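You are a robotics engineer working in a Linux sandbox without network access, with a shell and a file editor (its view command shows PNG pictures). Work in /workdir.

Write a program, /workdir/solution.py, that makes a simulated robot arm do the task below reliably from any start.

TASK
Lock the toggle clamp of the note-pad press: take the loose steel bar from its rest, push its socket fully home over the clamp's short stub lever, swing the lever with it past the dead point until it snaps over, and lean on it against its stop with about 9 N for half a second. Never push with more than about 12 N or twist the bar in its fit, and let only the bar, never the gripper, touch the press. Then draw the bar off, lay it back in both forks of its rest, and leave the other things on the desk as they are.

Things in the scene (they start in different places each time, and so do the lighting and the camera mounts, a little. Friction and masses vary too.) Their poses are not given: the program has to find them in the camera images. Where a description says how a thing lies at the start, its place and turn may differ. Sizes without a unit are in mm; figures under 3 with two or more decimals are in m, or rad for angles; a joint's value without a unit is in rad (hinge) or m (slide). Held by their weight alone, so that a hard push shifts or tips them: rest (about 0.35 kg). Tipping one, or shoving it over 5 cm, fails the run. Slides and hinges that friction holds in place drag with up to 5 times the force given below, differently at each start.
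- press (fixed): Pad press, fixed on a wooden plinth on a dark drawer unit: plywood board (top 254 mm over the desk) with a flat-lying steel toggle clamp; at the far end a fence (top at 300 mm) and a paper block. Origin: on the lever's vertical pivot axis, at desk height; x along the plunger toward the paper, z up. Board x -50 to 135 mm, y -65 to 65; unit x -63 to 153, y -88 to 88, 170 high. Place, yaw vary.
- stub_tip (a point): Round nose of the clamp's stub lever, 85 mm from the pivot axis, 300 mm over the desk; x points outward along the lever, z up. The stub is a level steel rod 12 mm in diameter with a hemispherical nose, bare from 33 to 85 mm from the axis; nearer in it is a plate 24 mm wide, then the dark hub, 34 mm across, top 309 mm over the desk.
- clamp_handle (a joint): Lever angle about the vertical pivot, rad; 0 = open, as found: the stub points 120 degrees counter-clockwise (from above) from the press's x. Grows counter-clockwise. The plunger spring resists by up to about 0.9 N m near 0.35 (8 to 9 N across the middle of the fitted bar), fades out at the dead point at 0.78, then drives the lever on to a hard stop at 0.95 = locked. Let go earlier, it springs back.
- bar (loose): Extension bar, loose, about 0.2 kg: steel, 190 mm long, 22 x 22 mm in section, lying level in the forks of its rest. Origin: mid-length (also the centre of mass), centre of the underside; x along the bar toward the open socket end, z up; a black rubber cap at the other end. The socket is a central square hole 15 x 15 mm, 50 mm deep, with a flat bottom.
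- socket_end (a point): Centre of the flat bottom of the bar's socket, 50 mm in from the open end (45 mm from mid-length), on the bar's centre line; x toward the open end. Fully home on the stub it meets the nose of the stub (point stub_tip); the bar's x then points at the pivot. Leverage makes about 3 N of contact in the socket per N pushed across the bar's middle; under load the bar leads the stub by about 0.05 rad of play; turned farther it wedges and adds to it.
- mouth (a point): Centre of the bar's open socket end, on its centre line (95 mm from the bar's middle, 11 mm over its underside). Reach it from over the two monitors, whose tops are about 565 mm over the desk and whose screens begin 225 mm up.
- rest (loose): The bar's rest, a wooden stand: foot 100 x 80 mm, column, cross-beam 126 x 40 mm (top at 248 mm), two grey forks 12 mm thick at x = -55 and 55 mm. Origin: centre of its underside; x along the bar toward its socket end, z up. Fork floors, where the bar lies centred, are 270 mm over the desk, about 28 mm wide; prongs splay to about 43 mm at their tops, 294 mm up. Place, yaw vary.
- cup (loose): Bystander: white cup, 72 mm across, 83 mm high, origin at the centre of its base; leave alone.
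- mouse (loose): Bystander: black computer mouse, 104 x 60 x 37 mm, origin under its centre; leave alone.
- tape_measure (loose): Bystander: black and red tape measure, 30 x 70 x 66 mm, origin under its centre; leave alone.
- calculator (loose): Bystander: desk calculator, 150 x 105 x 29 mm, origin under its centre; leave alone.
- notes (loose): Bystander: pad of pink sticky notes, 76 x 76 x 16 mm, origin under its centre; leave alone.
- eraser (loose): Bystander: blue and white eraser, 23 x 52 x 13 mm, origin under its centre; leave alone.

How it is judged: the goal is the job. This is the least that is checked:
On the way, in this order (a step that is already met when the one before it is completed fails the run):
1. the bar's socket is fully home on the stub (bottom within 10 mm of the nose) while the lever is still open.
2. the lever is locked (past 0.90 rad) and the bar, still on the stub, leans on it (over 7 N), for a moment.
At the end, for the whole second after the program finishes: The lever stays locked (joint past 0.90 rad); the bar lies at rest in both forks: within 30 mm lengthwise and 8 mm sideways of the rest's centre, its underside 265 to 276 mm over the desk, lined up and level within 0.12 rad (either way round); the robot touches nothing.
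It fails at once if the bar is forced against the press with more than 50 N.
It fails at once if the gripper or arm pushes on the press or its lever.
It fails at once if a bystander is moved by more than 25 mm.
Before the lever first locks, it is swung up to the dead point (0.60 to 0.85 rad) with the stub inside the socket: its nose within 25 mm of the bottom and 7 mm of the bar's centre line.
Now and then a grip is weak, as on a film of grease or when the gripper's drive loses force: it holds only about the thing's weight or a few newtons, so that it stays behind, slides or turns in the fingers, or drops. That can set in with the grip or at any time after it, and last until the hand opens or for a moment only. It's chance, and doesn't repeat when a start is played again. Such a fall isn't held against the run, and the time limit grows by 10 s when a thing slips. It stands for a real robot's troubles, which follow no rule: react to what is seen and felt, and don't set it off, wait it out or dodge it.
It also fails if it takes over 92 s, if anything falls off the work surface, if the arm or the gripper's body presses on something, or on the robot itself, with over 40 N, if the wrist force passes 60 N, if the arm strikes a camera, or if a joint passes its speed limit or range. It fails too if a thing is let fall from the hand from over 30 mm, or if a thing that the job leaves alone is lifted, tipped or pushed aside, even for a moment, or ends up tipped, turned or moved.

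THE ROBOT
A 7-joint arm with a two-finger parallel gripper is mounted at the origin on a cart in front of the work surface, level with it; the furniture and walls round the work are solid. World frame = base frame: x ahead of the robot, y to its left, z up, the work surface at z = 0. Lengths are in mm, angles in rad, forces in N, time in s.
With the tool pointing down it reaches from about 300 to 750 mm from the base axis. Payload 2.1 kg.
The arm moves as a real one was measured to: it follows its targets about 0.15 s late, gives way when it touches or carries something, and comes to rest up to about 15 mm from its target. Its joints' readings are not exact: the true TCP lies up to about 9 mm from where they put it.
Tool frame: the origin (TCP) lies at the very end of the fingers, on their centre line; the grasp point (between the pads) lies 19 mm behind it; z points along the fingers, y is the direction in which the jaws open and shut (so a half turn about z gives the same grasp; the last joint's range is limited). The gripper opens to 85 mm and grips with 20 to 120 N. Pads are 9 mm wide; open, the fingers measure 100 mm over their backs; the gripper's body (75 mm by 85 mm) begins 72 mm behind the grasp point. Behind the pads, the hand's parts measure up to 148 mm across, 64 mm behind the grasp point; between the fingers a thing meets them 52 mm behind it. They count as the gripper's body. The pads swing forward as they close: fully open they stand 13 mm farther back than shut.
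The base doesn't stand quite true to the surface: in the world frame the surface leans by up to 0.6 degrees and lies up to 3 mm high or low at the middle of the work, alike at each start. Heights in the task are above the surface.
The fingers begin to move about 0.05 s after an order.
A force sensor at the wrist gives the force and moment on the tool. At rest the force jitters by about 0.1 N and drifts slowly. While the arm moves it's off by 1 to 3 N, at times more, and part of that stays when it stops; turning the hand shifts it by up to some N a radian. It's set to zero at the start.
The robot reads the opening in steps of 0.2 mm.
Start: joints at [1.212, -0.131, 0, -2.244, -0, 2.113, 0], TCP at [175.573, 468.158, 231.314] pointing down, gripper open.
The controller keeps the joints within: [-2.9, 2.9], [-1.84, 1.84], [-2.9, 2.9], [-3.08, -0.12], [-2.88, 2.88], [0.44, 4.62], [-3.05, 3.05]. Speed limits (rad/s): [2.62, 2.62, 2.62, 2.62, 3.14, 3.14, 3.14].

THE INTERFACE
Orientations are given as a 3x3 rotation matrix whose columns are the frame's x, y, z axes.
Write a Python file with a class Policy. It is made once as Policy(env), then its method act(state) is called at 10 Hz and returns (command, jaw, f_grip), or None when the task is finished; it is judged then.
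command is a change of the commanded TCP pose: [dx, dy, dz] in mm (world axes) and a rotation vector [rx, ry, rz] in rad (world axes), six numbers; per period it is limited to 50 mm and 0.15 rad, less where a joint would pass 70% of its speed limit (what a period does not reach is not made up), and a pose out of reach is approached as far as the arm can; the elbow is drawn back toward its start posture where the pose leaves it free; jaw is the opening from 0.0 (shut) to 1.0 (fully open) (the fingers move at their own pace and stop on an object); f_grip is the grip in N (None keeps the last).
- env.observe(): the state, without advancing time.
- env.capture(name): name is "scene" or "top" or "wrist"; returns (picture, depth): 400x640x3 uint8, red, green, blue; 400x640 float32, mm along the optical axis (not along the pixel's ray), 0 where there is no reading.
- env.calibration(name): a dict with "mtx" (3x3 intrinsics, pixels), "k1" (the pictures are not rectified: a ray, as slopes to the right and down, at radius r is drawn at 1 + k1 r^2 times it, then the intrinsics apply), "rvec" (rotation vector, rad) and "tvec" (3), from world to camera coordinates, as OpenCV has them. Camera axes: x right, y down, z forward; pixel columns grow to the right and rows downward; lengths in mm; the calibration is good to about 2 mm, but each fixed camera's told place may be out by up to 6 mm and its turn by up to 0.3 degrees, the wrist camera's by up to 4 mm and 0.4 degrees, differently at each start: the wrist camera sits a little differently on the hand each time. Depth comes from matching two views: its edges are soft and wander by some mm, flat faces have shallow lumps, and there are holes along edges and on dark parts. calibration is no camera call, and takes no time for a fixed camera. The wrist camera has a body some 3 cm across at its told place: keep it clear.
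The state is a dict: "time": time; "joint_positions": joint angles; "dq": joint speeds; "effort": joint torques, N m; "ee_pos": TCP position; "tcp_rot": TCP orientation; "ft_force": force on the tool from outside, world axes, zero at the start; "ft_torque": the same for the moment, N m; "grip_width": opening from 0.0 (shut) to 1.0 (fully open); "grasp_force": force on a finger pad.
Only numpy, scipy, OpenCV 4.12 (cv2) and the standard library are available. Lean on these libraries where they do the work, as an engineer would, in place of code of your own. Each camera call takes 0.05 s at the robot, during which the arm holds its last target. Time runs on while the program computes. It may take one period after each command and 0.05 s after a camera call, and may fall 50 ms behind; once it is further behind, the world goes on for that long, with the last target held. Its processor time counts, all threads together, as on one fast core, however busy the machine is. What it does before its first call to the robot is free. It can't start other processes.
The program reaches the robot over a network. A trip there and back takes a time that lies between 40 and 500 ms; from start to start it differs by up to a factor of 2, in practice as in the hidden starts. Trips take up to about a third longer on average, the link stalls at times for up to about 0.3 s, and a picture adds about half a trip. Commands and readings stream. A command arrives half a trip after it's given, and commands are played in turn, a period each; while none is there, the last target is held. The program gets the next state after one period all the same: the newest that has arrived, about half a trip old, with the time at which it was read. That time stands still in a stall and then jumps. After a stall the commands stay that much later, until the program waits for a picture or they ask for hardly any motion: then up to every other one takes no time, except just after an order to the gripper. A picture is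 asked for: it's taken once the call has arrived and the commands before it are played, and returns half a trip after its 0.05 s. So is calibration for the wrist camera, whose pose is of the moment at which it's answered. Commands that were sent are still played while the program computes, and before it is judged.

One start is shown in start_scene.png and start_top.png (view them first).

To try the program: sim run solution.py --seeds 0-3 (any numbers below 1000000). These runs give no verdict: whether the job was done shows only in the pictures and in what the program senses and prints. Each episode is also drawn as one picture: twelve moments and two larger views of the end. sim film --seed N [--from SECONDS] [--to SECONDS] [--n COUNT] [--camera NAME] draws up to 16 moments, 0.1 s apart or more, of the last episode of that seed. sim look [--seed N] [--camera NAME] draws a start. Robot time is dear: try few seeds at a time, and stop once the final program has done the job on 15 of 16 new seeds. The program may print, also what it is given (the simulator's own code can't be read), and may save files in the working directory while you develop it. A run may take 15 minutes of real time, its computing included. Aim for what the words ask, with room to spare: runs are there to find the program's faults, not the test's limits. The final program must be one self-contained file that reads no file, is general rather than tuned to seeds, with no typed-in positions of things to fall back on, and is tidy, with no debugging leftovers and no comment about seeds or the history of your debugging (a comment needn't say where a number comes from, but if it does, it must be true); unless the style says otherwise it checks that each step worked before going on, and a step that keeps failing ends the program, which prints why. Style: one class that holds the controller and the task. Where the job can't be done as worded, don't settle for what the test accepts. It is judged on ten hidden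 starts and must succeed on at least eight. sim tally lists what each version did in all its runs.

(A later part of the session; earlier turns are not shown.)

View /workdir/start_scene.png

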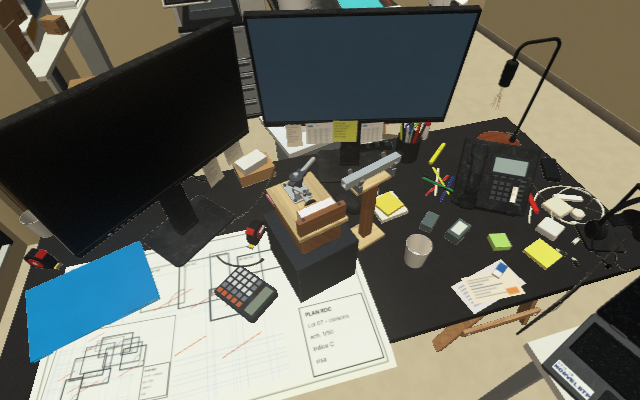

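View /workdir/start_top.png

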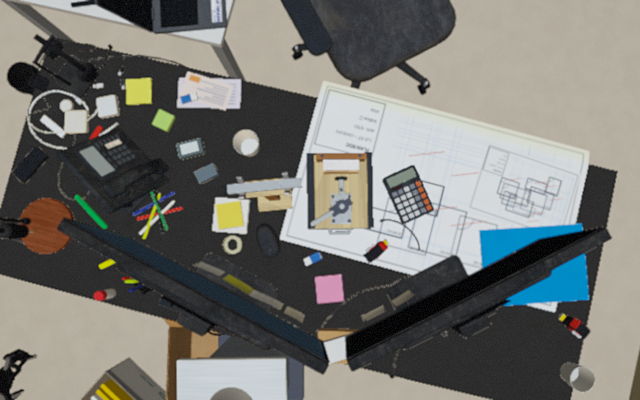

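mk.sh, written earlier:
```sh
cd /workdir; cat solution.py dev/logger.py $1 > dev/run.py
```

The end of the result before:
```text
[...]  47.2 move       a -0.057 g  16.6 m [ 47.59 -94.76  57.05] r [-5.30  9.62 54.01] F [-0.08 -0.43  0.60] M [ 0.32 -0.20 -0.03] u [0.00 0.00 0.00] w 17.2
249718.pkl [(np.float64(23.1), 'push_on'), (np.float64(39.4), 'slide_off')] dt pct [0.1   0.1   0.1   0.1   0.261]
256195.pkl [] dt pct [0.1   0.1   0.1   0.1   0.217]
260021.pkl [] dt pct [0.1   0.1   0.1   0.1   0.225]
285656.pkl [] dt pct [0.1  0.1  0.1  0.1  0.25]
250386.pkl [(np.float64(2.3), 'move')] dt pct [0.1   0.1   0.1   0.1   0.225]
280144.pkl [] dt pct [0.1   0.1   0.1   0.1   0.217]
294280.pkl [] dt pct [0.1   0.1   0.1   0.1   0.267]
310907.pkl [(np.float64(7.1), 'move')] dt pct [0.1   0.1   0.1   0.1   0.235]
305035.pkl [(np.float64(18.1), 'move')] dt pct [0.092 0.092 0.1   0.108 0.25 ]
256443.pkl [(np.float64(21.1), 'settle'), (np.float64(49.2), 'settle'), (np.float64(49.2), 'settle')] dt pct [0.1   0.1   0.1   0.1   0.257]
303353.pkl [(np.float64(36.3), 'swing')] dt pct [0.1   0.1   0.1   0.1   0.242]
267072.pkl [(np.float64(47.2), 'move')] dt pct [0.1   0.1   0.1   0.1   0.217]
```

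```bash
cd /workdir && cat > dev/near.py <<'E'
import sys,pickle,glob,os;sys.path.insert(0,'/workdir')
from solution import *
np.set_printoptions(precision=1,suppress=True,linewidth=200,floatmode='fixed')
for f in sorted(glob.glob('/workdir/data/r*.pkl'),key=os.path.getmtime)[-int(sys.argv[1]):]:
    d=pickle.load(open(f,'rb'));L=d['log']
    P=[l for l in L if l['ph'] in('take_and_fit/move','take_and_fit/settle')]
    m=np.array([within(l['lever'],(l['bar']@[95,0,0,1])[:3])-[85,0,0] for l in P]);k=(m[:,2]<18)&(abs(m[:,1])<18)
    s='%s nose clr %.1f'%(f[-10:],m[k,0].min() if k.any() else 99)
    hub=np.array([within(l['lever'],np.array([(l['bar']@[x,y,-11,1])[:3] for x in range(-95,96,5) for y in(-11,0,11)])) for l in L if l['ph'] in('take_and_fit/move','put_back/return_to_rest/move')]).reshape(-1,3)
    k=(np.hypot(hub[:,0],hub[:,1])<85);s+=' over clamp %.1f'%(hub[k,2].min()-9 if k.any() else 99)
    for ph in('cross_monitors/move','take_and_fit/move','put_back/return_to_rest/move'):
        i=[i for i,l in enumerate(L) if l['ph']==ph]
        if i and ph.startswith('put'):
            l=L[min(i[-1]+3,len(L)-1)];s+=' over forks %s'%(twist(np.linalg.inv(d['rest'])@l['bar'],np.eye(4))*[1,1,1,100,100,100])
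    D=[l for l in L if 'lay_down/' in l['ph'] and 'release' not in l['ph']]
    if D: s+=' F %.1f'%max(np.linalg.norm(l['F']) for l in D)
    print(s)
E
python3 dev/near.py 16
```

```text
276753.pkl nose clr 10.7 over clamp 8.6 over forks [ 2.4  2.2 44.7 -1.0  0.1 -2.3] F 0.8
291833.pkl nose clr 11.3 over clamp 7.7 over forks [ 1.6  2.5 44.7 -1.1  0.3 -2.4] F 1.1
259049.pkl nose clr 11.2 over clamp 7.1 over forks [ 1.5  3.2 44.8 -1.4  0.2 -2.7] F 1.7
252347.pkl nose clr 13.7 over clamp 7.7 over forks [-0.3 -2.8 45.2 -2.1  0.5 -2.7] F 1.0
249718.pkl nose clr 6.3 over clamp 7.2 over forks [-0.9 -3.5 44.9 -2.9 -0.2 -3.3] F 1.3
256195.pkl nose clr 8.9 over clamp 7.9 over forks [-0.6 -3.3 45.1 -2.2  0.1 -2.4] F 0.9
260021.pkl nose clr 10.1 over clamp 7.6 over forks [ 1.5  2.5 44.4 -0.6 -0.1 -2.8] F 0.7
285656.pkl nose clr 11.6 over clamp 7.7 over forks [ 3.1  2.7 44.7 -1.3  0.9 -2.2] F 1.3
250386.pkl nose clr 9.7 over clamp 10.6 over forks [-1.9  2.3 45.2 -0.5  1.0 -2.5] F 1.1
280144.pkl nose clr 10.4 over clamp 99.0
294280.pkl nose clr 9.0 over clamp 5.8 over forks [-2.1  3.6 45.0 -0.8  0.4 -3.1] F 0.7
310907.pkl nose clr 9.3 over clamp 12.8
305035.pkl nose clr 6.8 over clamp 8.4 over forks [-0.8  1.0 45.5 -1.7 -0.6 -3.2] F 0.8
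256443.pkl nose clr 9.6 over clamp 9.4 over forks [-1.7 -0.2 44.7 -1.3 -0.2 -3.3] F 1.3
303353.pkl nose clr 10.3 over clamp 9.7 over forks [ 1.1 -1.4 45.1 -1.4 -0.0 -1.9] F 1.2
267072.pkl nose clr 10.6 over clamp 5.6 over forks [-8.6 11.2 43.0 -0.9 -0.7 -8.0] F 9.7
```

```bash
cd /workdir && PYTHONPATH=dev python3 - <<'E'
from ed import *
rep("CARRY_RISE = 45.0 ","CARRY_RISE = 50.0 ")
rep('''        yield from self.move(self.raised(self.tool), self.carrying(self.berth()))
''','''        yield from self.move(self.raised(self.tool), self.carrying(self.berth()))
        yield from self.settle(self.carrying(self.berth()), 4)
''')
rep('''        which keeps the last joint within its range."""''','''        which keeps the last joint within its range. A fast move is corrected only across its path:
        along it, a late link would look like an error and make the arm overshoot."""''')
rep("[1, 1, 1, 150, 150, 150], axis=1)","ARC, axis=1)")
rep('''UNIT = np.array([1, 1, 1, 0.005, 0.005, 0.005])
''','''UNIT = np.array([1, 1, 1, 0.005, 0.005, 0.005])
# Along a path, a turn counts as the arc that it makes at 150 mm
ARC = np.array([1, 1, 1, 150, 150, 150])
''')
rep('''            yield self.send(twist(goal, last) + (self.servo(last) if speed < 100 else 0.15 * self.error(last)))
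''','''            step, error = twist(goal, last), self.error(last)
            across = error - step * (error * ARC**2 @ step) / (step * ARC**2 @ step + 1e-9)
            yield self.send(step + (self.servo(last) if speed < 100 else 0.15 * across))
''')
E
sh dev/mk.sh; sim run dev/run.py --seeds 28-30; python3 dev/sumr.py 3; python3 dev/near.py 3; python3 dev/stalls.py 3
```

```text
seed 28: ran (55.67 s, 0.12 s of it while the program computed)
  peaks (forces smoothed over 0.04 s; joint_speed as a share of its limit): {'wrist_N': 9.19, 'joint_speed': 0.34}
  printed:
    log 276690
    prongs [[216.0, -89.0], [221.0, -139.0], [107.0, -99.0], [111.0, -149.0]] slant 0.00 room 416 back 0.0
    27.0 s: the socket is home, -0.9 mm from where the cameras put that
    37.4 s: leaning with 9.0 N, the bar at 1.02 rad
    exit [0.2 0. ] room 320
    54.2 bar seen, off by [ 0.698 -0.213  0.258  0.     0.004 -0.001]
    54.2 s: the bar lies +0.7 mm along, -0.2 mm across and +0.3 mm above its old place
    54.2 s: done
seed 29: ran (59.81 s, 0.17 s of it while the program computed)
  peaks (forces smoothed over 0.04 s; joint_speed as a share of its limit): {'wrist_N': 9.05, 'joint_speed': 0.27}
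  printed:
    log 271658
    prongs [[212.0, -98.0], [205.0, -147.0], [103.0, -83.0], [96.0, -132.0]] slant 0.00 room 395 back 0.0
    27.3 SLIP take_and_fit/seat/push_on d [-4.1  5.6] 0.078 w 19.6 gap -0.9
    27.3 s: the bar has slipped; taking it anew on the stub
    32.4 s: the socket is home, -1.0 mm from where the cameras put that
    42.5 s: leaning with 8.7 N, the bar at 0.99 rad
    exit [0.2 0. ] room 305
    58.4 bar seen, off by [-0.952 -0.781  0.113 -0.     0.003  0.01 ]
    58.4 s: the bar lies -1.0 mm along, -0.8 mm across and +0.1 mm above its old place
    58.4 s: done
seed 30: ran (55.6 s, 0.06 s of it while the program computed)
  peaks (forces smoothed over 0.04 s; joint_speed as a share of its limit): {'wrist_N': 9.1, 'joint_speed': 0.3}
  printed:
    log 280999
    prongs [[206.0, -103.0], [186.0, -148.0], [105.0, -59.0], [85.0, -105.0]] slant 0.00 room 426 back 0.0
    26.6 s: the socket is home, +0.2 mm from where the cameras put that
    37.2 s: leaning with 9.1 N, the bar at 1.00 rad
    exit [0.2 0. ] room 371
    54.2 bar seen, off by [ 0.239 -0.899  0.223 -0.     0.006  0.005]
    54.2 s: the bar lies +0.2 mm along, -0.9 mm across and +0.2 mm above its old place
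    54.2 s: done
seed 28 drawn, picture: /workdir/pics/film_40_28.png
seed 29 drawn, picture: /workdir/pics/film_40_29.png
seed 30 drawn, picture: /workdir/pics/film_40_30.png
3 run
276690 T54 piv [ 608. -309.] 1.88 rest [ 671. -116.  284.] -1.17 clr [ 0. 43. 68.] | on: side 0.7 gap -0.8 | sw 10.4s pk 7.7 lean 8.7 |F| 9.0 ang 1.02 gap 3.1 Mz 0.38/0.00 S 31 | off 2.6
280999 T54 piv [ 633. -351.] 2.02 rest [ 664. -175.  283.] -1.53 clr [  0.  74. 110.] | on: side 0.8 gap 0.2 | sw 10.6s pk 8.2 lean 8.6 |F| 8.9 ang 1.00 gap 0.7 Mz 0.44/0.06 S 30 | off 1.5
271658 T58 piv [ 583. -324.] 1.88 rest [ 646. -141.  286.] -1.40 clr [ 4. 36. 65.] | on: side 1.1 gap -0.8 | sw 10.1s pk 8.2 lean 8.5 |F| 8.9 ang 0.99 gap 1.7 Mz 0.42/0.05 S 31 | off 2.6
276690.pkl nose clr 10.0 over clamp 14.2 over forks [ 0.6 -8.6 50.7 -0.9  1.2  1.4] F 1.0
280999.pkl nose clr 7.2 over clamp 10.7 over forks [ 5.5 -9.3 50.9 -1.5  0.3  3.0] F 0.7
271658.pkl nose clr 11.4 over clamp 14.3 over forks [  4.7 -13.3  50.9  -2.0   0.2   3.6] F 0.9
276690.pkl [] dt pct [0.092 0.1   0.1   0.108 0.225]
280999.pkl [(np.float64(18.1), 'move')] dt pct [0.1   0.1   0.1   0.1   0.225]
271658.pkl [(np.float64(8.9), 'settle')] dt pct [0.1   0.1   0.1   0.1   0.267]
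```

```bash
cd /workdir && python3 dev/show.py 271658 20 33.5 3 | cut -c1-175; python3 dev/show.py 271658 | cut -c1-105 | tail -32
```

View /workdir/pics/film_40_29.png

```text
 20.0 move       a -0.636 g  88.7 m [-1.76 -0.24 50.84] r [ 0.02  0.83 -0.09] F [-0.08 -0.09  0.07] M [ 0.02 -0.03 -0.00] u [-1.15 -8.33  0.00] w 19.8 gf 45
 20.3 move       a -0.625 g  85.5 m [-0.79 -3.26 50.46] r [-0.58  1.09 -0.33] F [-0.01  0.68  0.34] M [-0.09 -0.04  0.02] u [ -2.47 -16.61   0.03] w 19.8 gf 45
 20.6 move       a -0.427 g  64.8 m [60.52 63.57 33.14] r [-3.43  1.78 31.13] F [-0.11  1.21 -0.38] M [-0.24 -0.05  0.05] u [  1.65 -12.73  -0.39] w 19.8 gf 45
 20.9 move       a -0.124 g  62.5 m [41.09 17.55 35.93] r [-4.11  3.09  6.83] F [-0.47 -0.79  0.47] M [ 0.26 -0.19 -0.02] u [ 0.01 -2.27 -0.83] w 19.8 gf 45
 21.2 move       a -0.000 g  67.4 m [32.82 -1.74 32.38] r [-1.86  1.84 -1.86] F [-0.36 -0.39  0.40] M [ 0.12 -0.12 -0.00] u [  0.55   0.16 -10.04] w 19.8 gf 45
 21.5 settle     a 0.009 g  62.5 m [33.22 -2.58 11.10] r [-0.59  0.75 -1.75] F [-0.16 -0.30 -0.10] M [ 0.12 -0.05 -0.02] u [ 1.37  0.72 -0.77] w 19.8 gf 45
 21.8 halt       a 0.008 g  60.2 m [34.79 -1.85 -1.16] r [ 0.17  0.01 -1.12] F [-0.43  0.15  0.38] M [-0.01 -0.12  0.01] u [0.00 0.00 0.00] w 19.8 gf 45
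 22.1 halt       a 0.005 g  58.2 m [36.86 -0.95 -0.44] r [ 0.62 -0.32 -0.51] F [-0.30 -0.06  0.17] M [ 0.03 -0.07 -0.01] u [0.00 0.00 0.00] w 19.8 gf 45
 22.6 push_on    a 0.005 g  58.2 m [36.84 -0.96 -0.43] r [ 0.62 -0.32 -0.52] F [-0.10 -0.06 -0.07] M [ 0.02 -0.03 -0.01] u [1.00 0.24 0.20] w 19.8 gf 45
 22.9 push_on    a 0.007 g  57.0 m [37.96 -1.41  0.03] r [ 0.65 -0.43 -0.79] F [ 0.02  0.11 -0.02] M [-0.04  0.00  0.01] u [ 1.00  0.48 -0.01] w 19.8 gf 45
 23.2 push_on    a 0.005 g  54.3 m [40.77 -0.95  2.38] r [ 0.99 -0.78 -0.57] F [-0.07 -0.35  0.08] M [ 0.09 -0.01 -0.01] u [ 0.30  0.05 -0.56] w 19.8 gf 45
 23.5 push_on    a -0.009 g  50.6 m [44.45  1.53  0.18] r [ 0.89 -0.65  0.82] F [ 0.33 -0.22 -0.11] M [ 0.07  0.11 -0.01] u [ 1.01 -0.65  0.44] w 19.8 gf 45
 23.8 push_on    a -0.016 g  46.9 m [48.17  2.70 -0.39] r [ 0.93 -0.71  1.44] F [-0.16 -0.40 -0.10] M [-0.08  0.07 -0.06] u [ 1.01 -0.76  0.17] w 19.8 gf 45
 24.1 push_on    a -0.010 g  42.9 m [52.14  1.68  1.01] r [ 0.82 -0.67  0.95] F [ 0.06 -0.03 -0.07] M [ 0.00  0.04 -0.00] u [ 2.20 -0.45 -0.24] w 19.8 gf 45
 24.4 push_on    a -0.003 g  36.6 m [58.37  0.54  0.06] r [ 0.21 -0.13  0.37] F [ 0.22  0.02 -0.30] M [-0.00  0.07  0.01] u [2.20 0.01 0.22] w 19.8 gf 45
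 24.7 push_on    a -0.002 g  29.8 m [65.19  0.27 -0.49] r [-0.09  0.09  0.17] F [ 0.31 -0.39 -0.07] M [ 0.13  0.08 -0.02] u [ 2.20 -0.13 -0.01] w 19.8 gf 45
 25.0 push_on    a 0.000 g  23.3 m [71.74 -0.06  0.38] r [-0.03 -0.01 -0.04] F [0.06 0.39 0.09] M [-0.09  0.01  0.01] u [ 2.20  0.09 -0.05] w 19.8 gf 45
 25.3 push_on    a 0.000 g  16.7 m [78.28 -0.07 -0.17] r [-0.00 -0.01 -0.05] F [-0.13  0.29  0.08] M [-0.08 -0.05  0.02] u [ 2.20 -0.03  0.13] w 19.8 gf 45
 25.6 push_on    a -0.000 g  10.1 m [84.94  0.06 -0.02] r [-0.01 -0.01  0.04] F [-0.29  0.11  0.11] M [-0.03 -0.10  0.01] u [ 2.20  0.02 -0.02] w 19.8 gf 45
 25.9 push_on    a 0.000 g   3.5 m [91.53 -0.05  0.11] r [-0.01 -0.00 -0.04] F [ 0.01 -0.31  0.39] M [ 0.11 -0.05 -0.01] u [ 1.00  0.04 -0.01] w 19.8 gf 45
 26.2 push_on    a -0.002 g   0.1 m [94.88  0.30 -0.24] r [-0.09  0.08  0.24] F [-0.71  0.21  0.32] M [ 0.00  0.06 -0.00] u [ 1.00 -0.09 -0.01] w 19.8 gf 45
 26.5 push_on    a 0.002 g  -0.1 m [95.12 -0.01 -0.40] r [-0.35  0.37  0.05] F [-2.47  0.40  0.35] M [-0.01 -0.09  0.02] u [1.00 0.14 0.02] w 19.8 gf 44
 26.8 push_on    a 0.006 g  -2.7 m [97.68 -0.75  0.03] r [-0.25  0.29 -0.58] F [-1.52  0.09 -0.08] M [ 0.03 -0.05  0.00] u [ 1.00  0.34 -0.08] w 19.8 gf 42
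 27.1 push_on    a 0.007 g  -4.9 m [99.87 -1.00 -0.24] r [-0.21  0.26 -0.81] F [-3.44 -0.23  0.48] M [-0.09 -0.15  0.02] u [ 0.94  0.19 -0.03] w 19.6 gf 44
 27.5 release    a 0.005 g  -2.1 m [97.23 -0.66  2.95] r [-0.11 -7.72 -0.53] F [-0.60  0.19  1.68] M [-0.02 -0.16  0.00] u [0.00 0.00 0.00] w 27.3 gf 0
 27.8 move       a -0.000 g  -6.0 m [101.46  -0.14   5.10] r [ 0.26 -8.15 -0.15] F [-0.13  0.21  2.13] M [-0.06 -0.05  0.02] u [-0.87 -0.04 -0.57] w 41.9 gf 0
 28.3 move       a -0.001 g  -6.0 m [101.45  -0.10   5.07] r [ 0.26 -8.14 -0.11] F [-0.11  0.03  2.40] M [-0.03 -0.06  0.01] u [-3.43 -0.21 -2.24] w 41.9 gf 0
 28.6 settle     a -0.015 g  -1.8 m [96.93  2.44  1.11] r [-0.07 -7.59  2.06] F [-0.42  0.22  2.38] M [-0.06 -0.15  0.02] u [-0.93 -0.63 -0.43] w 41.9 gf 0
 28.9 settle     a 0.001 g   3.9 m [91.63  0.95 -6.36] r [-1.11 -6.57  1.01] F [-0.26 -0.20  1.90] M [ 0.07 -0.12 -0.01] u [-0.40  0.14  0.78] w 41.9 gf 0
 29.2 settle     a 0.013 g   5.2 m [90.03 -1.10 -4.19] r [-1.10 -6.69 -0.65] F [ 0.20 -0.28  2.31] M [ 0.11  0.00 -0.02] u [ 0.28  0.55 -0.47] w 41.9 gf 0
 29.5 settle     a 0.026 g   7.7 m [87.56 -4.05 -2.23] r [-1.14 -6.88 -3.16] F [0.04 0.18 1.98] M [-0.04 -0.00  0.02] u [ 0.66  0.78 -0.31] w 41.9 gf 0
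 29.8 settle     a 0.013 g   6.0 m [89.25 -2.89 -3.71] r [-0.49 -7.59 -2.49] F [-0.06 -0.33  1.84] M [ 0.11 -0.03 -0.01] u [0.00 0.22 0.23] w 41.9 gf 0
 30.1 wait       a 0.007 g   5.2 m [89.99 -2.11 -3.32] r [-0.19 -7.85 -1.93] F [-0.09 -0.11  1.93] M [ 0.04 -0.03 -0.01] u [0.00 0.00 0.00] w 41.9 gf 0
 30.4 wait       a 0.006 g   5.1 m [90.12 -1.94 -3.17] r [-0.12 -7.91 -1.80] F [-1.37  0.47  4.30] M [-0.06 -0.09 -0.04] u [0.00 0.00 0.00] w 18.5 gf 75
 30.7 wait       a 0.006 g   5.1 m [90.02 -1.96 -2.76] r [-0.08 -7.95 -1.82] F [-0.05  0.03  1.82] M [-0.00 -0.01 -0.01] u [0.00 0.00 0.00] w 17.6 gf 100
 31.2 move       a 0.006 g   0.2 m [94.92 -1.97  2.31] r [-0.07 -7.95 -1.85] F [-0.05 -0.06  1.94] M [ 0.02 -0.01 -0.01] u [-0.34  0.19  1.30] w 17.6 gf 100
 31.5 move       a 0.004 g   0.1 m [95.05 -2.48  1.98] r [ 0.52 -7.29 -2.44] F [-0.84  0.43  0.97] M [-0.06 -0.14  0.02] u [-0.41 -0.04  1.13] w 17.6 gf 100
 31.8 push_on    a 0.000 g  -0.1 m [95.29 -3.03  1.19] r [ 1.49 -3.25 -3.16] F [-0.85  0.80  0.35] M [-0.07 -0.15  0.07] u [ 1.00 -0.57  0.31] w 17.6 gf 99
 32.1 push_on    a 0.011 g  -0.6 m [95.76 -2.61 -1.22] r [ 0.09  0.47 -2.37] F [-2.45  0.81  0.42] M [-0.14 -0.21  0.06] u [ 1.00 -0.24  0.14] w 17.6 gf 99
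 32.5 swing      a 0.015 g  -0.0 m [95.09 -1.70 -1.68] r [-0.38  1.42 -1.25] F [-4.19  0.09  0.41] M [-0.14 -0.33  0.02] u [-0.34 -2.00  0.10] w 17.6 gf 99
 32.8 swing      a 0.021 g  -0.1 m [95.13 -0.49 -1.89] r [-0.01  1.58  0.27] F [-4.55 -0.42  1.26] M [-0.13 -0.42  0.01] u [-0.41 -2.00  0.23] w 17.6 gf 99
 33.1 swing      a 0.038 g  -0.1 m [95.12  1.07 -1.37] r [0.66 1.85 2.52] F [-4.23 -0.36 -0.20] M [ 0.02 -0.36 -0.17] u [-0.35 -2.00 -0.11] w 17.6 gf 99
 33.4 swing      a 0.069 g   0.0 m [95.08  2.81 -0.89] r [0.37 1.18 2.96] F [-1.65  0.69 -1.87] M [ 0.07 -0.08 -0.20] u [ 0.17 -2.00 -0.30] w 17.6 gf 99
 17.2 take_and_fit/take/move                               n= 5 maxF  2.1 Mz 0.04 clr [  5 119 199]
 17.8 take_and_fit/take/halt                               n= 4 maxF  2.4 Mz 0.03 clr [  7 119 199]
 18.2 take_and_fit/take/move                               n=10 maxF  2.5 Mz 0.04 clr [ 10 120 199]
 19.4 take_and_fit/take/halt                               n= 3 maxF  1.7 Mz 0.03 clr [ 29 129 198]
 19.7 take_and_fit/move                                    n=16 maxF  1.6 Mz 0.05 clr [26 49 86]
 21.5 take_and_fit/settle                                  n= 3 maxF  1.3 Mz 0.02 clr [ 6 36 85]
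 21.8 take_and_fit/settle/halt                             n= 3 maxF  0.6 Mz 0.02 clr [ 5 36 85]
 22.1 take_and_fit/seat/push_on/settle/halt                n= 2 maxF  0.4 Mz 0.01 clr [ 5 36 86]
 22.5 take_and_fit/seat/push_on                            n=47 maxF  3.5 Mz 0.06 clr [ 5 36 86]
 27.2 take_and_fit/seat/regrip/grip/release                n= 3 maxF  3.5 Mz 0.01 clr [ 17  86 132]
 27.6 take_and_fit/seat/regrip/grip/halt                   n= 2 maxF  2.4 Mz 0.01 clr [ 19  89 135]
 27.8 take_and_fit/seat/regrip/grip/move                   n= 6 maxF  2.6 Mz 0.03 clr [ 18  89 136]
 28.6 take_and_fit/seat/regrip/grip/settle                 n=13 maxF  2.4 Mz 0.02 clr [ 13  79 127]
 29.9 take_and_fit/seat/regrip/grip/settle/halt            n= 2 maxF  2.1 Mz 0.01 clr [ 12  79 128]
 30.1 take_and_fit/seat/regrip/grip/wait                   n= 7 maxF  4.5 Mz 0.04 clr [ 12  78 129]
 30.8 take_and_fit/seat/regrip/move                        n= 6 maxF  1.9 Mz 0.03 clr [ 13  78 129]
 31.6 take_and_fit/seat/push_on                            n= 7 maxF  3.1 Mz 0.10 clr [ 14  82 130]
 32.3 lock/swing                                           n=101 maxF  8.9 Mz 0.42 clr [15 77 91]
 42.5 lock/ease_to                                         n=10 maxF  8.9 Mz 0.14 clr [15 79 90]
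 43.5 lock/ease_to/halt                                    n= 5 maxF  2.1 Mz 0.14 clr [15 81 90]
 44.0 draw_off/slide_off                                   n=40 maxF  2.6 Mz 0.14 clr [15 81 76]
 48.6 put_back/return_to_rest/move                         n=33 maxF  2.0 Mz 0.17 clr [29 90 64]
 52.0 put_back/return_to_rest/settle                       n= 6 maxF  0.8 Mz 0.02 clr [ 30 148 194]
 52.6 put_back/return_to_rest/settle/halt                  n= 4 maxF  0.6 Mz 0.01 clr [ 28 147 205]
 53.0 put_back/return_to_rest/lay_down/move                n=12 maxF  0.9 Mz 0.04 clr [  9 141 206]
 54.4 put_back/return_to_rest/lay_down/settle              n= 7 maxF  0.8 Mz 0.04 clr [  7 135 205]
 55.1 put_back/return_to_rest/lay_down/settle/halt         n= 2 maxF  0.4 Mz 0.01 clr [  8 135 204]
 55.3 put_back/return_to_rest/lay_down                     n=12 maxF  0.7 Mz 0.03 clr [  5 134 204]
 56.5 put_back/return_to_rest/lay_down/release             n= 3 maxF  2.3 Mz 0.02 clr [  5 134 206]
 56.8 put_back/move                                        n= 9 maxF  2.3 Mz 0.05 clr [  4 133 202]
 57.7 put_back/halt                                        n= 5 maxF  2.4 Mz 0.01 clr [ 29 131 197]
 58.2 end                                                  n= 1 maxF  1.7 Mz 0.01 clr [ 34 131 197]
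```

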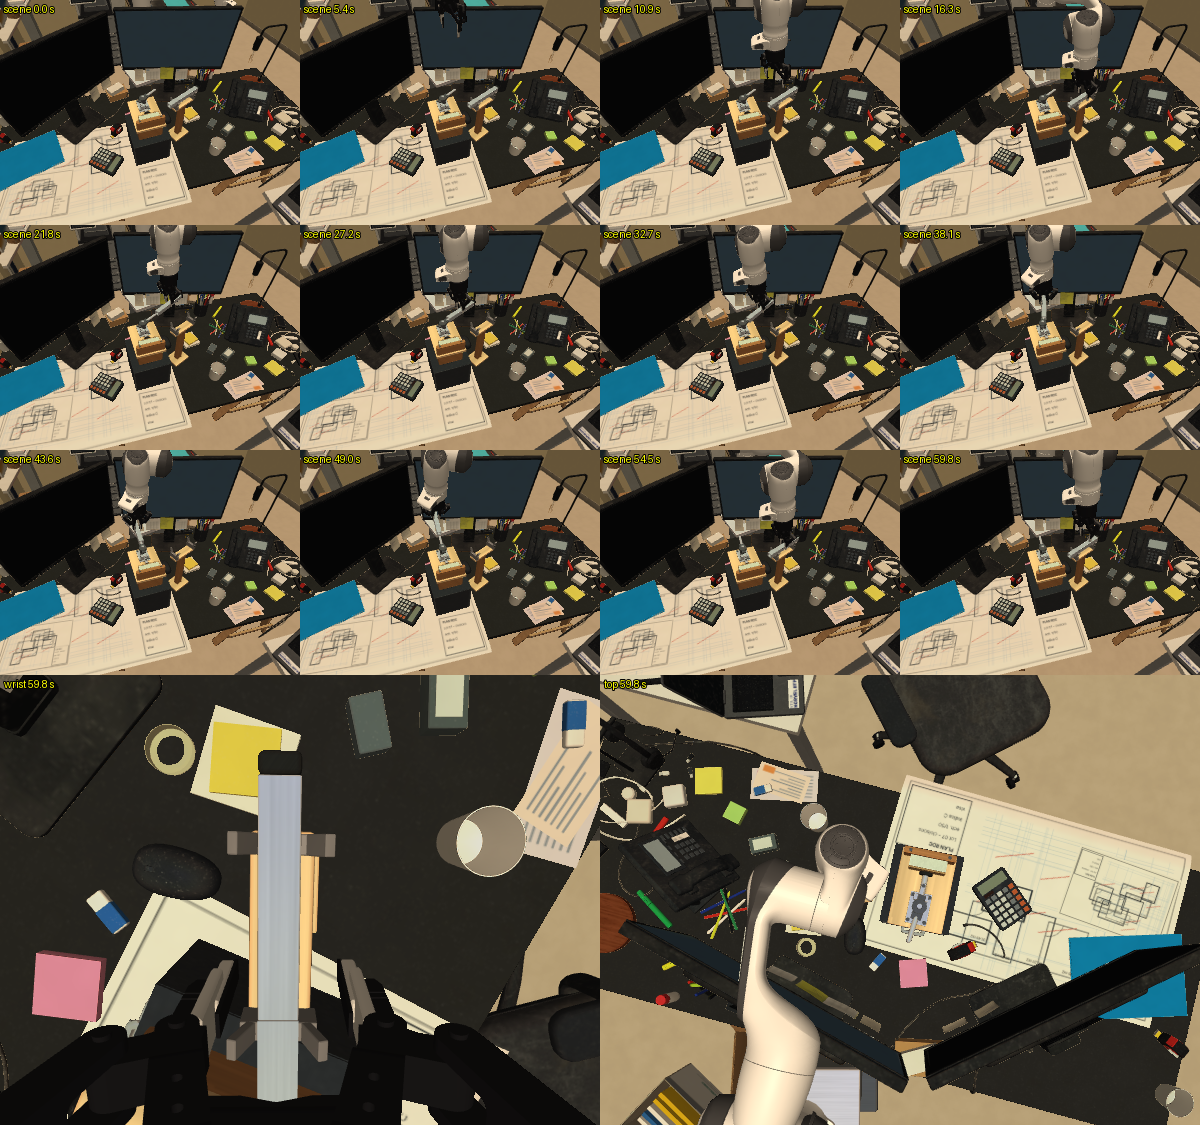

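```bash
cd /workdir && python3 - <<'E'
import pickle,glob,os,numpy as np
for f in sorted(glob.glob('data/r*.pkl'),key=os.path.getmtime)[-24:]:
    L=pickle.load(open(f,'rb'))['log']
    g=np.array([l['st']['grasp_force'] for l in L if l['jaw']==0 and not l['ph'].endswith('grip/wait')])
    if len(g): print(f,np.percentile(g,[0,5,50,100]).round())
E
```

```text
data/r266295.pkl [101. 102. 102. 102.]
data/r253210.pkl [101. 102. 102. 102.]
data/r264428.pkl [101. 101. 101. 101.]
data/r275543.pkl [101. 101. 101. 101.]
data/r276753.pkl [101. 102. 102. 102.]
data/r291833.pkl [  5. 101. 101. 101.]
data/r259049.pkl [  7. 101. 101. 106.]
data/r252347.pkl [100. 100. 100. 100.]
data/r249718.pkl [100. 100. 101. 101.]
data/r256195.pkl [101. 101. 101. 101.]
data/r260021.pkl [ 99.  99. 100. 100.]
data/r285656.pkl [ 86.  86.  99. 101.]
data/r250386.pkl [102. 102. 102. 102.]
data/r280144.pkl [  0.   0. 100. 101.]
data/r294280.pkl [  0.   0.  99. 101.]
data/r310907.pkl [  0.   0. 101. 105.]
data/r305035.pkl [100. 100. 100. 100.]
data/r256443.pkl [100. 100. 100. 100.]
data/r303353.pkl [100. 100. 100. 100.]
data/r267072.pkl [101. 101. 101. 102.]
data/r276690.pkl [ 99. 100. 100. 100.]
data/r280999.pkl [100. 100. 100. 101.]
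data/r271658.pkl [ 40.  45.  99. 100.]
```

```bash
cd /workdir && PYTHONPATH=dev python3 - <<'E'
from ed import *
rep('''state["grasp_force"] < GRIP_FORCE / 3''','''state["grasp_force"] < 0.9 * GRIP_FORCE''')
rep('''"the bar has slipped; laying it down to take it anew"''','''"the grip has weakened or slipped; laying the bar down to take it anew"''')
rep('''"the bar has slipped; taking it anew on the stub"''','''"the grip has weakened or slipped; taking the bar anew on the stub"''')
between('''        self.hand = hand_on_bar(GRIP_DEPTH)  ''','''        self.time = -np.inf''','''        self.hand = hand_on_bar(GRIP_DEPTH)                  # the tool in the bar's frame, as intended
        self.held = self.gripped = np.linalg.inv(self.hand)  # the bar in the tool's frame: now, and as gripped
        self.entry_slant, self.entry_until = 0.0, 0.1        # slant going on, and the angle up to which it is kept
        self.exit_turn = np.zeros(2)                         # slant and veer coming off
        self.lever = self.rest = None                        # the open lever's frame, and the resting bar's
        self.tall = None                                     # points on the monitors and other tall things
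        self.wrist = None                                    # the wrist camera, in the tool's frame
        self.locked = self.gripping = self.slipped = False
        self.sent = deque([np.zeros(6)] * 10, maxlen=10)     # the last commands
        self.pending = np.zeros(10)                          # the share of each that the state does not show yet
        self.tool_bias, self.wrench_zero = np.zeros(3), np.zeros(6)
        self.trim = np.eye(3)                                # corrects the hand's orientation as it is read
''')
E
awk 'length>120{print FILENAME": "FNR}' solution.py; python3 -m pyflakes solution.py 2>/dev/null; sed -n 1,135p solution.py
```

```text
"""Lock the note-pad press with the extension bar, then lay the bar back in its rest.

Units are mm, rad, N, N m and s. Poses are 4x4 matrices. The bar's frame lies at mid-length on
its centre line, x toward the socket, z up.
"""
from collections import deque

import cv2
import numpy as np
from scipy.interpolate import PchipInterpolator
from scipy.optimize import least_squares
from scipy.spatial.transform import Rotation

PERIOD = 0.1
UP = np.array([0.0, 0.0, 1.0])

# The things
BAR_HALF_LENGTH, BAR_HALF_WIDTH, SOCKET_DEPTH = 95.0, 11.0, 50.0
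CAP_END = 93.5                # from mid-length to the far edge of the cap, as the depth shows it
PLAY = ((0, 14, 24, 58), (0.06, 0.09, 0.13, 0.5))    # gaps from home, and the angle the socket allows at each
BAR_REST_HEIGHT = 281.0
PRONGS = np.array([(x, y, 0.0) for x in (-55, 55) for y in (-25, 25)])    # in the resting bar's frame
PRONG_OVERLAP = 5.0           # the prongs' tops stand this much higher than the fitted bar's underside
STUB_LENGTH, STUB_RADIUS, STUB_HEIGHT = 85.0, 6.0, 300.0
STUB_BEARING = np.radians(120)
BOARD_HEIGHT, BOARD_BACK, BOARD_SIDE = 254.0, 50.0, 65.0
PIVOT_OFFSET = 42.5           # from the middle of the board back to the pivot
BALL_RADIUS = STUB_LENGTH - STUB_RADIUS    # from the pivot to the centre of the nose
HOME_RADIUS = STUB_LENGTH + BAR_HALF_LENGTH - SOCKET_DEPTH
LOCKED_ANGLE = 0.95
SLOW_ANGLE = 0.68             # the spring fades from here on, and the loaded arm would run ahead
OVER_ANGLE = 0.88             # the bar's angle at which the lever is surely past its dead point

# The way the job is done
JAW_SPAN, JAW_OPEN, GRIP_FORCE = 85.0, 42.0, 100.0
HAND_TILT = 0.13              # leaning toward the socket keeps the forearm highest over the monitors
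TILT_RANGE = (0.03, 0.6)      # how little and how much the hand may lean
GRIP_DEPTH, SHALLOW_GRIP = 11.0, 7.0    # finger tips below the bar's centre line
CARRY_RISE = 50.0             # bar's centre line over its place in the forks
STAND_OFF = 8.0               # mouth to nose before the bar goes on and after it comes off
SEAT_FORCE, KEEP_FORCE, LEAN_FORCE, MAX_FORCE = 4.0, 1.5, 9.0, 11.0
SLANT = 0.2                   # cap end up, which also leans the wrist away from the monitors
HANG_GAP = 20.0               # this near home the stub bears the bar with little droop
TRIES = 3

# The arm
STIFFNESS = 1.0               # N/mm at the tool, roughly
SENSOR_OFFSET = 305.0         # moments are reported about a point this far behind the TCP

# Servo errors are weighed in units of 1 mm and 0.005 rad
UNIT = np.array([1, 1, 1, 0.005, 0.005, 0.005])
# Along a path, a turn counts as the arc that it makes at 150 mm
ARC = np.array([1, 1, 1, 150, 150, 150])


def pose(position=(0, 0, 0), yaw=0.0, pitch=0.0, roll=0.0):
    result = np.eye(4)
    result[:3, :3] = Rotation.from_euler("ZYX", [yaw, pitch, roll]).as_matrix()
    result[:3, 3] = position
    return result


def heading(frame):
    return np.arctan2(frame[1, 0], frame[0, 0])


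def pitch_of(frame):
    return -np.arcsin(frame[2, 0])


def wrap(angle):
    return (angle + np.pi) % (2 * np.pi) - np.pi


def twist(goal, start):
    """The command that leads from one pose to another."""
    turn = Rotation.from_matrix(goal[:3, :3] @ start[:3, :3].T)
    return np.r_[goal[:3, 3] - start[:3, 3], turn.as_rotvec()]


def within(frame, points):
    """The points' coordinates in the frame."""
    return (points - frame[:3, 3]) @ frame[:3, :3]


def dead_zone(value, width):
    return value - np.clip(value, -width, width)


def hand_on_bar(depth):
    return pose((0, 0, -depth), pitch=HAND_TILT, roll=np.pi)


class Policy:
    """The task is a generator that yields one command per period."""

    def __init__(self, env):
        self.env = env
        self.jaw = 1.0
        self.hand = hand_on_bar(GRIP_DEPTH)                  # the tool in the bar's frame, as intended
        self.held = self.gripped = np.linalg.inv(self.hand)  # the bar in the tool's frame: now, and as gripped
        self.entry_slant, self.entry_until = 0.0, 0.1        # slant going on, and the angle up to which it is kept
        self.exit_turn = np.zeros(2)                         # slant and veer coming off
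        self.lever = self.rest = None                        # the open lever's frame, and the resting bar's
        self.tall = None                                     # points on the monitors and other tall things
        self.wrist = None                                    # the wrist camera, in the tool's frame
        self.locked = self.gripping = self.slipped = False
        self.sent = deque([np.zeros(6)] * 10, maxlen=10)     # the last commands
        self.pending = np.zeros(10)                          # the share of each that the state does not show yet
        self.tool_bias, self.wrench_zero = np.zeros(3), np.zeros(6)
        self.trim = np.eye(3)                                # corrects the hand's orientation as it is read
        self.time = -np.inf
        self.read(env.observe())
        self.free_readings = [self.state]
        self.steps = self.task()

    def act(self, state):
        self.read(state)
        try:
            return next(self.steps, None)
        except RuntimeError as reason:
            self.report(f"stopped, because {reason}")
            return None

    def report(self, news):
        print(f"{self.time:4.1f} s: {news}")

    # ------------------------------------------------------------------ the task

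    def task(self):
        self.calibrate()
        self.survey()
        yield from self.cross_monitors()
        yield from self.find_stub()
        yield from self.find_bar()
```

```bash
cd /workdir && md5sum solution.py && sim run solution.py --seeds 100-103
```

```text
b10812fd21c713d49fab4eb9a6ed4bea  solution.py
seed 100: ran (65.2 s)
  peaks (forces smoothed over 0.04 s; joint_speed as a share of its limit): {'wrist_N': 9.51, 'joint_speed': 0.41}
  printed:
    17.5 s: the grip has weakened or slipped; laying the bar down to take it anew
    35.5 s: the socket is home, -1.0 mm from where the cameras put that
    46.0 s: leaning with 9.0 N, the bar at 1.00 rad
    63.9 s: the bar lies +0.2 mm along, +0.5 mm across and +0.5 mm above its old place
    63.9 s: done
seed 101: ran (59.54 s)
  peaks (forces smoothed over 0.04 s; joint_speed as a share of its limit): {'wrist_N': 10.31, 'joint_speed': 0.29}
  printed:
    26.3 s: the socket is home, -1.6 mm from where the cameras put that
    40.0 s: leaning with 8.7 N, the bar at 0.99 rad
    58.2 s: the bar lies -0.1 mm along, +0.7 mm across and +0.1 mm above its old place
    58.2 s: done
seed 102: ran (53.26 s)
  peaks (forces smoothed over 0.04 s; joint_speed as a share of its limit): {'wrist_N': 8.94, 'joint_speed': 0.27}
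  printed:
    25.6 s: the socket is home, -1.1 mm from where the cameras put that
    36.2 s: leaning with 8.8 N, the bar at 1.03 rad
    51.9 s: the bar lies -0.3 mm along, -0.7 mm across and +0.0 mm above its old place
    51.9 s: done
seed 103: ran (57.46 s)
  peaks (forces smoothed over 0.04 s; joint_speed as a share of its limit): {'wrist_N': 9.69, 'joint_speed': 0.28}
  printed:
    28.1 s: the socket is home, -0.3 mm from where the cameras put that
    40.2 s: leaning with 9.0 N, the bar at 1.00 rad
    56.1 s: the bar lies -0.6 mm along, -0.5 mm across and +0.1 mm above its old place
    56.1 s: done
seed 100 drawn, picture: /workdir/pics/film_44_100.png
seed 101 drawn, picture: /workdir/pics/film_44_101.png
seed 102 drawn, picture: /workdir/pics/film_44_102.png
seed 103 drawn, picture: /workdir/pics/film_44_103.png
4 run
```

```bash
cd /workdir && sim run solution.py --seeds 104-109
```

```text
seed 104: ran (62.81 s, 0.05 s of it while the program computed)
  peaks (forces smoothed over 0.04 s; joint_speed as a share of its limit): {'wrist_N': 9.7, 'joint_speed': 0.28}
  printed:
    16.7 s: the grip has weakened or slipped; laying the bar down to take it anew
    34.1 s: the socket is home, -0.6 mm from where the cameras put that
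    44.4 s: leaning with 9.1 N, the bar at 1.00 rad
    61.5 s: the bar lies -0.2 mm along, -0.1 mm across and +0.2 mm above its old place
    61.5 s: done
seed 105: ran (61.76 s)
  peaks (forces smoothed over 0.04 s; joint_speed as a share of its limit): {'wrist_N': 9.56, 'joint_speed': 0.26}
  printed:
    27.9 s: the grip has weakened or slipped; taking the bar anew on the stub
    32.9 s: the socket is home, -1.3 mm from where the cameras put that
    43.7 s: leaning with 9.0 N, the bar at 1.00 rad
    60.4 s: the bar lies -1.2 mm along, -0.7 mm across and +0.2 mm above its old place
    60.4 s: done
seed 106: ran (58.15 s, 0.05 s of it while the program computed)
  peaks (forces smoothed over 0.04 s; joint_speed as a share of its limit): {'wrist_N': 9.1, 'joint_speed': 0.31}
  printed:
    28.4 s: the socket is home, -1.9 mm from where the cameras put that
    39.7 s: leaning with 8.9 N, the bar at 1.00 rad
    56.8 s: the bar lies +0.5 mm along, +0.2 mm across and +0.5 mm above its old place
    56.8 s: done
seed 107: ran (56.54 s, 0.05 s of it while the program computed)
  peaks (forces smoothed over 0.04 s; joint_speed as a share of its limit): {'wrist_N': 9.21, 'joint_speed': 0.27}
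  printed:
    28.2 s: the socket is home, -1.2 mm from where the cameras put that
    38.8 s: leaning with 9.1 N, the bar at 1.01 rad
    55.2 s: the bar lies -0.1 mm along, -0.3 mm across and +0.3 mm above its old place
    55.2 s: done
seed 108: ran (55.12 s)
  peaks (forces smoothed over 0.04 s; joint_speed as a share of its limit): {'wrist_N': 8.97, 'joint_speed': 0.32}
  printed:
    26.3 s: the socket is home, -1.5 mm from where the cameras put that
    36.7 s: leaning with 8.7 N, the bar at 1.00 rad
    53.8 s: the bar lies +0.5 mm along, +1.1 mm across and +0.3 mm above its old place
    53.8 s: done
seed 109: ran (53.78 s)
  peaks (forces smoothed over 0.04 s; joint_speed as a share of its limit): {'wrist_N': 9.96, 'joint_speed': 0.3}
  printed:
    26.6 s: the socket is home, -0.3 mm from where the cameras put that
    37.4 s: leaning with 8.7 N, the bar at 1.01 rad
    52.5 s: the bar lies +0.0 mm along, +0.6 mm across and +0.1 mm above its old place
    52.5 s: done
seed 104 drawn, picture: /workdir/pics/film_50_104.png
seed 105 drawn, picture: /workdir/pics/film_50_105.png
seed 106 drawn, picture: /workdir/pics/film_50_106.png
seed 107 drawn, picture: /workdir/pics/film_50_107.png
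seed 108 drawn, picture: /workdir/pics/film_50_108.png
seed 109 drawn, picture: /workdir/pics/film_50_109.png
6 run
```

```bash
cd /workdir && sim run solution.py --seeds 110-115; sim tally | tail -14; python3 - <<'E'
import cv2,glob,numpy as np
tiles=[]
for s in range(100,116):
    im=cv2.imread(glob.glob(f'/workdir/pics/film_*_{s}.png')[0])[675:]
    t=np.hstack([cv2.resize(im[:,170:400],None,fx=.6,fy=.6,interpolation=cv2.INTER_AREA),im[110:380,780:1100]])
    cv2.putText(t,str(s),(4,20),0,.7,(0,255,255),2);tiles.append(t)
cv2.imwrite('/workdir/pics/ends.png',np.vstack([np.hstack(tiles[i:i+4]) for i in range(0,16,4)]))
E
```

View /workdir/pics/ends.png

```text
seed 110: ran (57.54 s)
  peaks (forces smoothed over 0.04 s; joint_speed as a share of its limit): {'wrist_N': 9.89, 'joint_speed': 0.27}
  printed:
    27.3 s: the socket is home, -0.2 mm from where the cameras put that
    37.4 s: leaning with 9.4 N, the bar at 1.00 rad
    56.2 s: the bar lies +0.3 mm along, +0.3 mm across and +0.3 mm above its old place
    56.2 s: done
seed 111: ran (52.98 s)
  peaks (forces smoothed over 0.04 s; joint_speed as a share of its limit): {'wrist_N': 9.61, 'joint_speed': 0.29}
  printed:
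    26.1 s: the socket is home, -0.6 mm from where the cameras put that
    36.3 s: leaning with 8.8 N, the bar at 1.00 rad
    51.7 s: the bar lies +0.5 mm along, -1.2 mm across and +0.2 mm above its old place
    51.7 s: done
seed 112: ran (56.08 s)
  peaks (forces smoothed over 0.04 s; joint_speed as a share of its limit): {'wrist_N': 9.28, 'joint_speed': 0.3}
  printed:
    27.8 s: the socket is home, -1.2 mm from where the cameras put that
    38.1 s: leaning with 9.0 N, the bar at 1.01 rad
    54.8 s: the bar lies +0.2 mm along, +0.5 mm across and -0.1 mm above its old place
    54.8 s: done
seed 113: ran (56.78 s, 0.05 s of it while the program computed)
  peaks (forces smoothed over 0.04 s; joint_speed as a share of its limit): {'wrist_N': 9.04, 'joint_speed': 0.31}
  printed:
    25.5 s: the socket is home, -1.1 mm from where the cameras put that
    37.2 s: leaning with 8.9 N, the bar at 1.02 rad
    55.5 s: the bar lies +0.6 mm along, +0.9 mm across and -0.0 mm above its old place
    55.5 s: done
seed 114: ran (57.83 s)
  peaks (forces smoothed over 0.04 s; joint_speed as a share of its limit): {'wrist_N': 9.59, 'joint_speed': 0.29}
  printed:
    26.5 s: the socket is home, -1.1 mm from where the cameras put that
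    37.5 s: leaning with 9.1 N, the bar at 1.00 rad
    56.5 s: the bar lies -0.1 mm along, +0.8 mm across and +0.2 mm above its old place
    56.5 s: done
seed 115: ran (54.22 s)
  peaks (forces smoothed over 0.04 s; joint_speed as a share of its limit): {'wrist_N': 9.28, 'joint_speed': 0.31}
  printed:
    25.2 s: the socket is home, -1.1 mm from where the cameras put that
    35.9 s: leaning with 9.3 N, the bar at 1.02 rad
    52.9 s: the bar lies +0.4 mm along, -0.7 mm across and +0.1 mm above its old place
    52.9 s: done
seed 110 drawn, picture: /workdir/pics/film_56_110.png
seed 111 drawn, picture: /workdir/pics/film_56_111.png
seed 112 drawn, picture: /workdir/pics/film_56_112.png
seed 113 drawn, picture: /workdir/pics/film_56_113.png
seed 114 drawn, picture: /workdir/pics/film_56_114.png
seed 115 drawn, picture: /workdir/pics/film_56_115.png
6 run
versions 1-10: 20 runs
version 11, dev/run.py: 3 runs, on seeds 13-14,17; peak wrist force 11 N, highest fall 0 mm, largest shift of a thing to be left alone 0 mm
version 12, dev/run.py: 3 runs, on seeds 18-20; peak wrist force 10 N, highest fall 1 mm, largest shift of a thing to be left alone 0 mm
version 13, dev/run.py: 1 runs, on seeds 18; peak wrist force 10 N, highest fall 0 mm, largest shift of a thing to be left alone 0 mm
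version 14, dev/run.py: 1 runs, on seeds 21; peak wrist force 10 N, highest fall 0 mm, largest shift of a thing to be left alone 0 mm
version 15, dev/run.py: 1 runs, on seeds 22; peak wrist force 10 N, highest fall 120 mm, largest shift of a thing to be left alone 0 mm
version 16, dev/run.py: 1 runs, on seeds 23; peak wrist force 3 N, highest fall 13 mm, largest shift of a thing to be left alone 0 mm
version 17, dev/run.py: 1 runs, on seeds 23; peak wrist force 3 N, highest fall 13 mm, largest shift of a thing to be left alone 0 mm
version 18, dev/run.py: 1 runs, on seeds 21; peak wrist force 10 N, highest fall 0 mm, largest shift of a thing to be left alone 0 mm
version 19, dev/run.py: 1 runs, on seeds 23; peak wrist force 3 N, highest fall 114 mm, largest shift of a thing to be left alone 35 mm
version 20, dev/run.py: 4 runs, on seeds 24-27; peak wrist force 12 N, highest fall 0 mm, largest shift of a thing to be left alone 0 mm
version 21, dev/run.py: 3 runs, on seeds 28-30; peak wrist force 9 N, highest fall 0 mm, largest shift of a thing to be left alone 0 mm
version 22, solution.py as it stands: 16 runs, on seeds 100-115; peak wrist force 10 N, highest fall 2 mm, largest shift of a thing to be left alone 0 mm
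```

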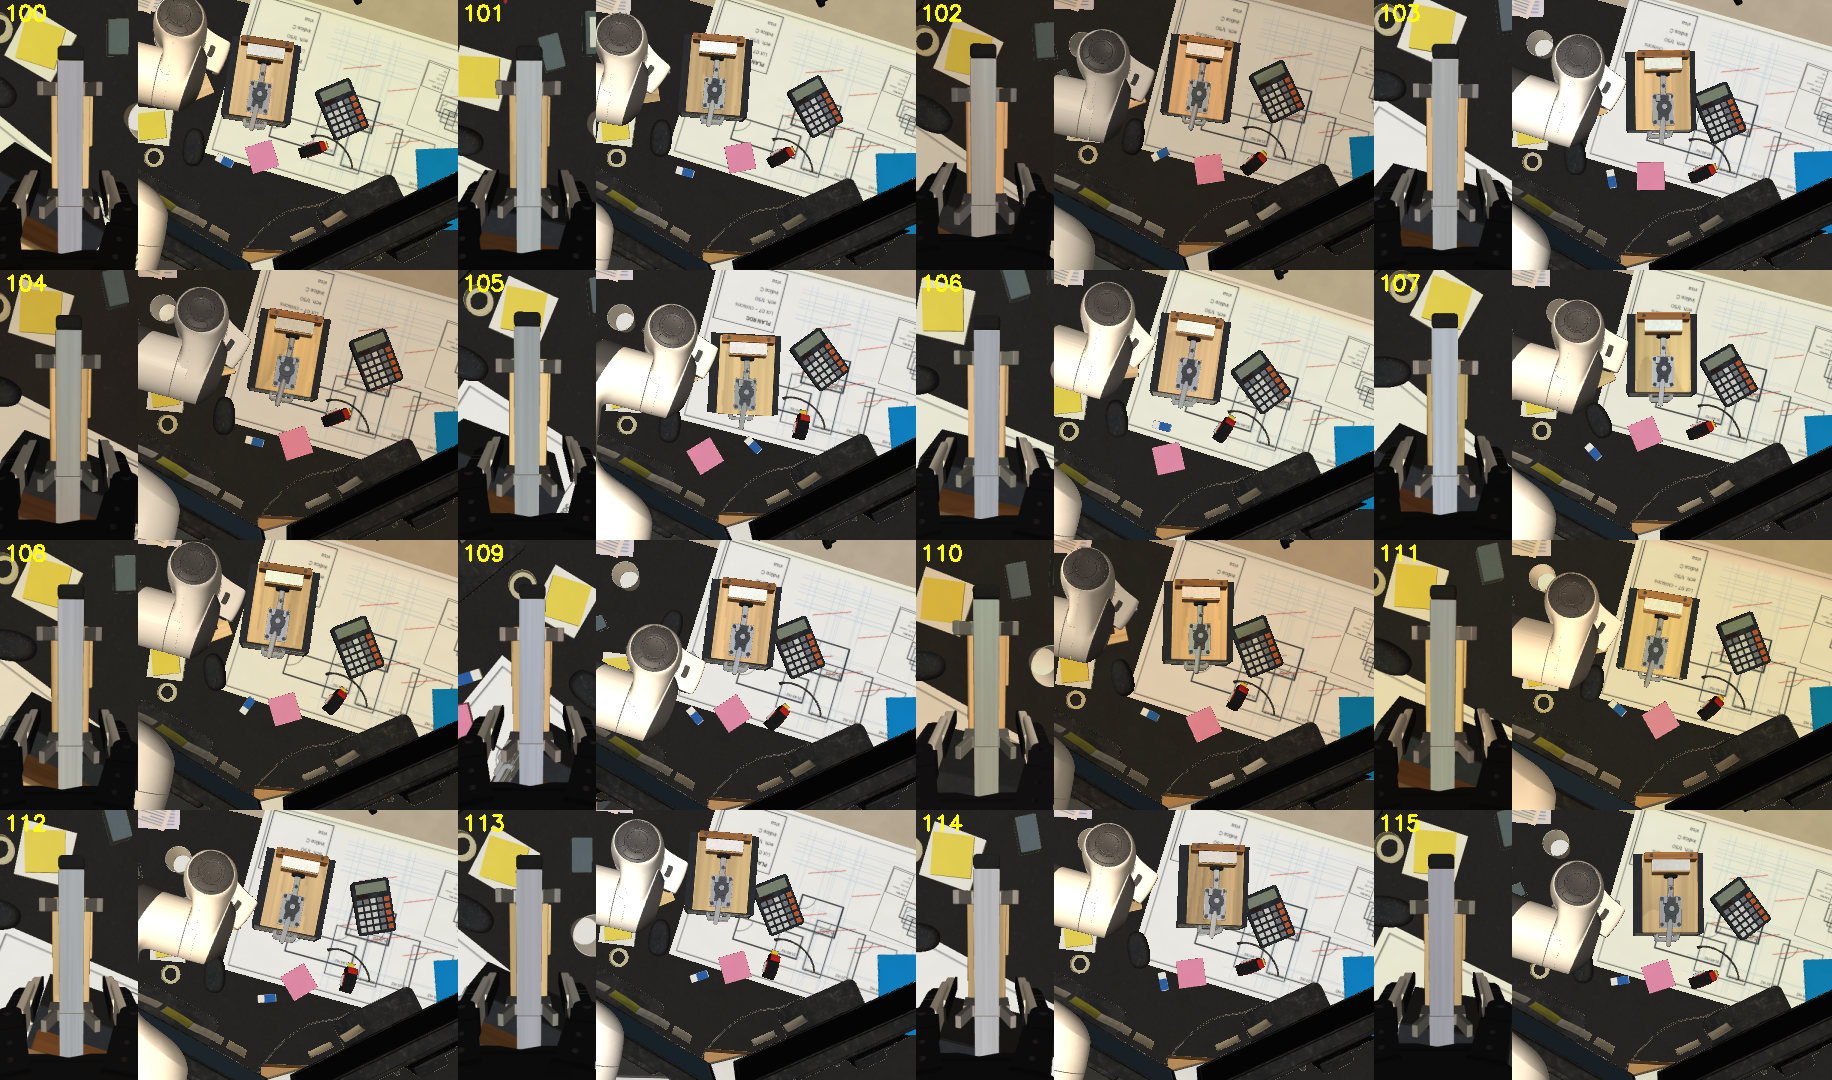

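```bash
cd /workdir && md5sum solution.py; wc -l solution.py; grep -n -i -E "seed|debug|open\(|pickle|todo" solution.py; grep -n "^class \|^import\|^from" solution.py
```

```text
b10812fd21c713d49fab4eb9a6ed4bea  solution.py
811 solution.py
6:from collections import deque
8:import cv2
9:import numpy as np
10:from scipy.interpolate import PchipInterpolator
11:from scipy.optimize import least_squares
12:from scipy.spatial.transform import Rotation
94:class Policy:
```

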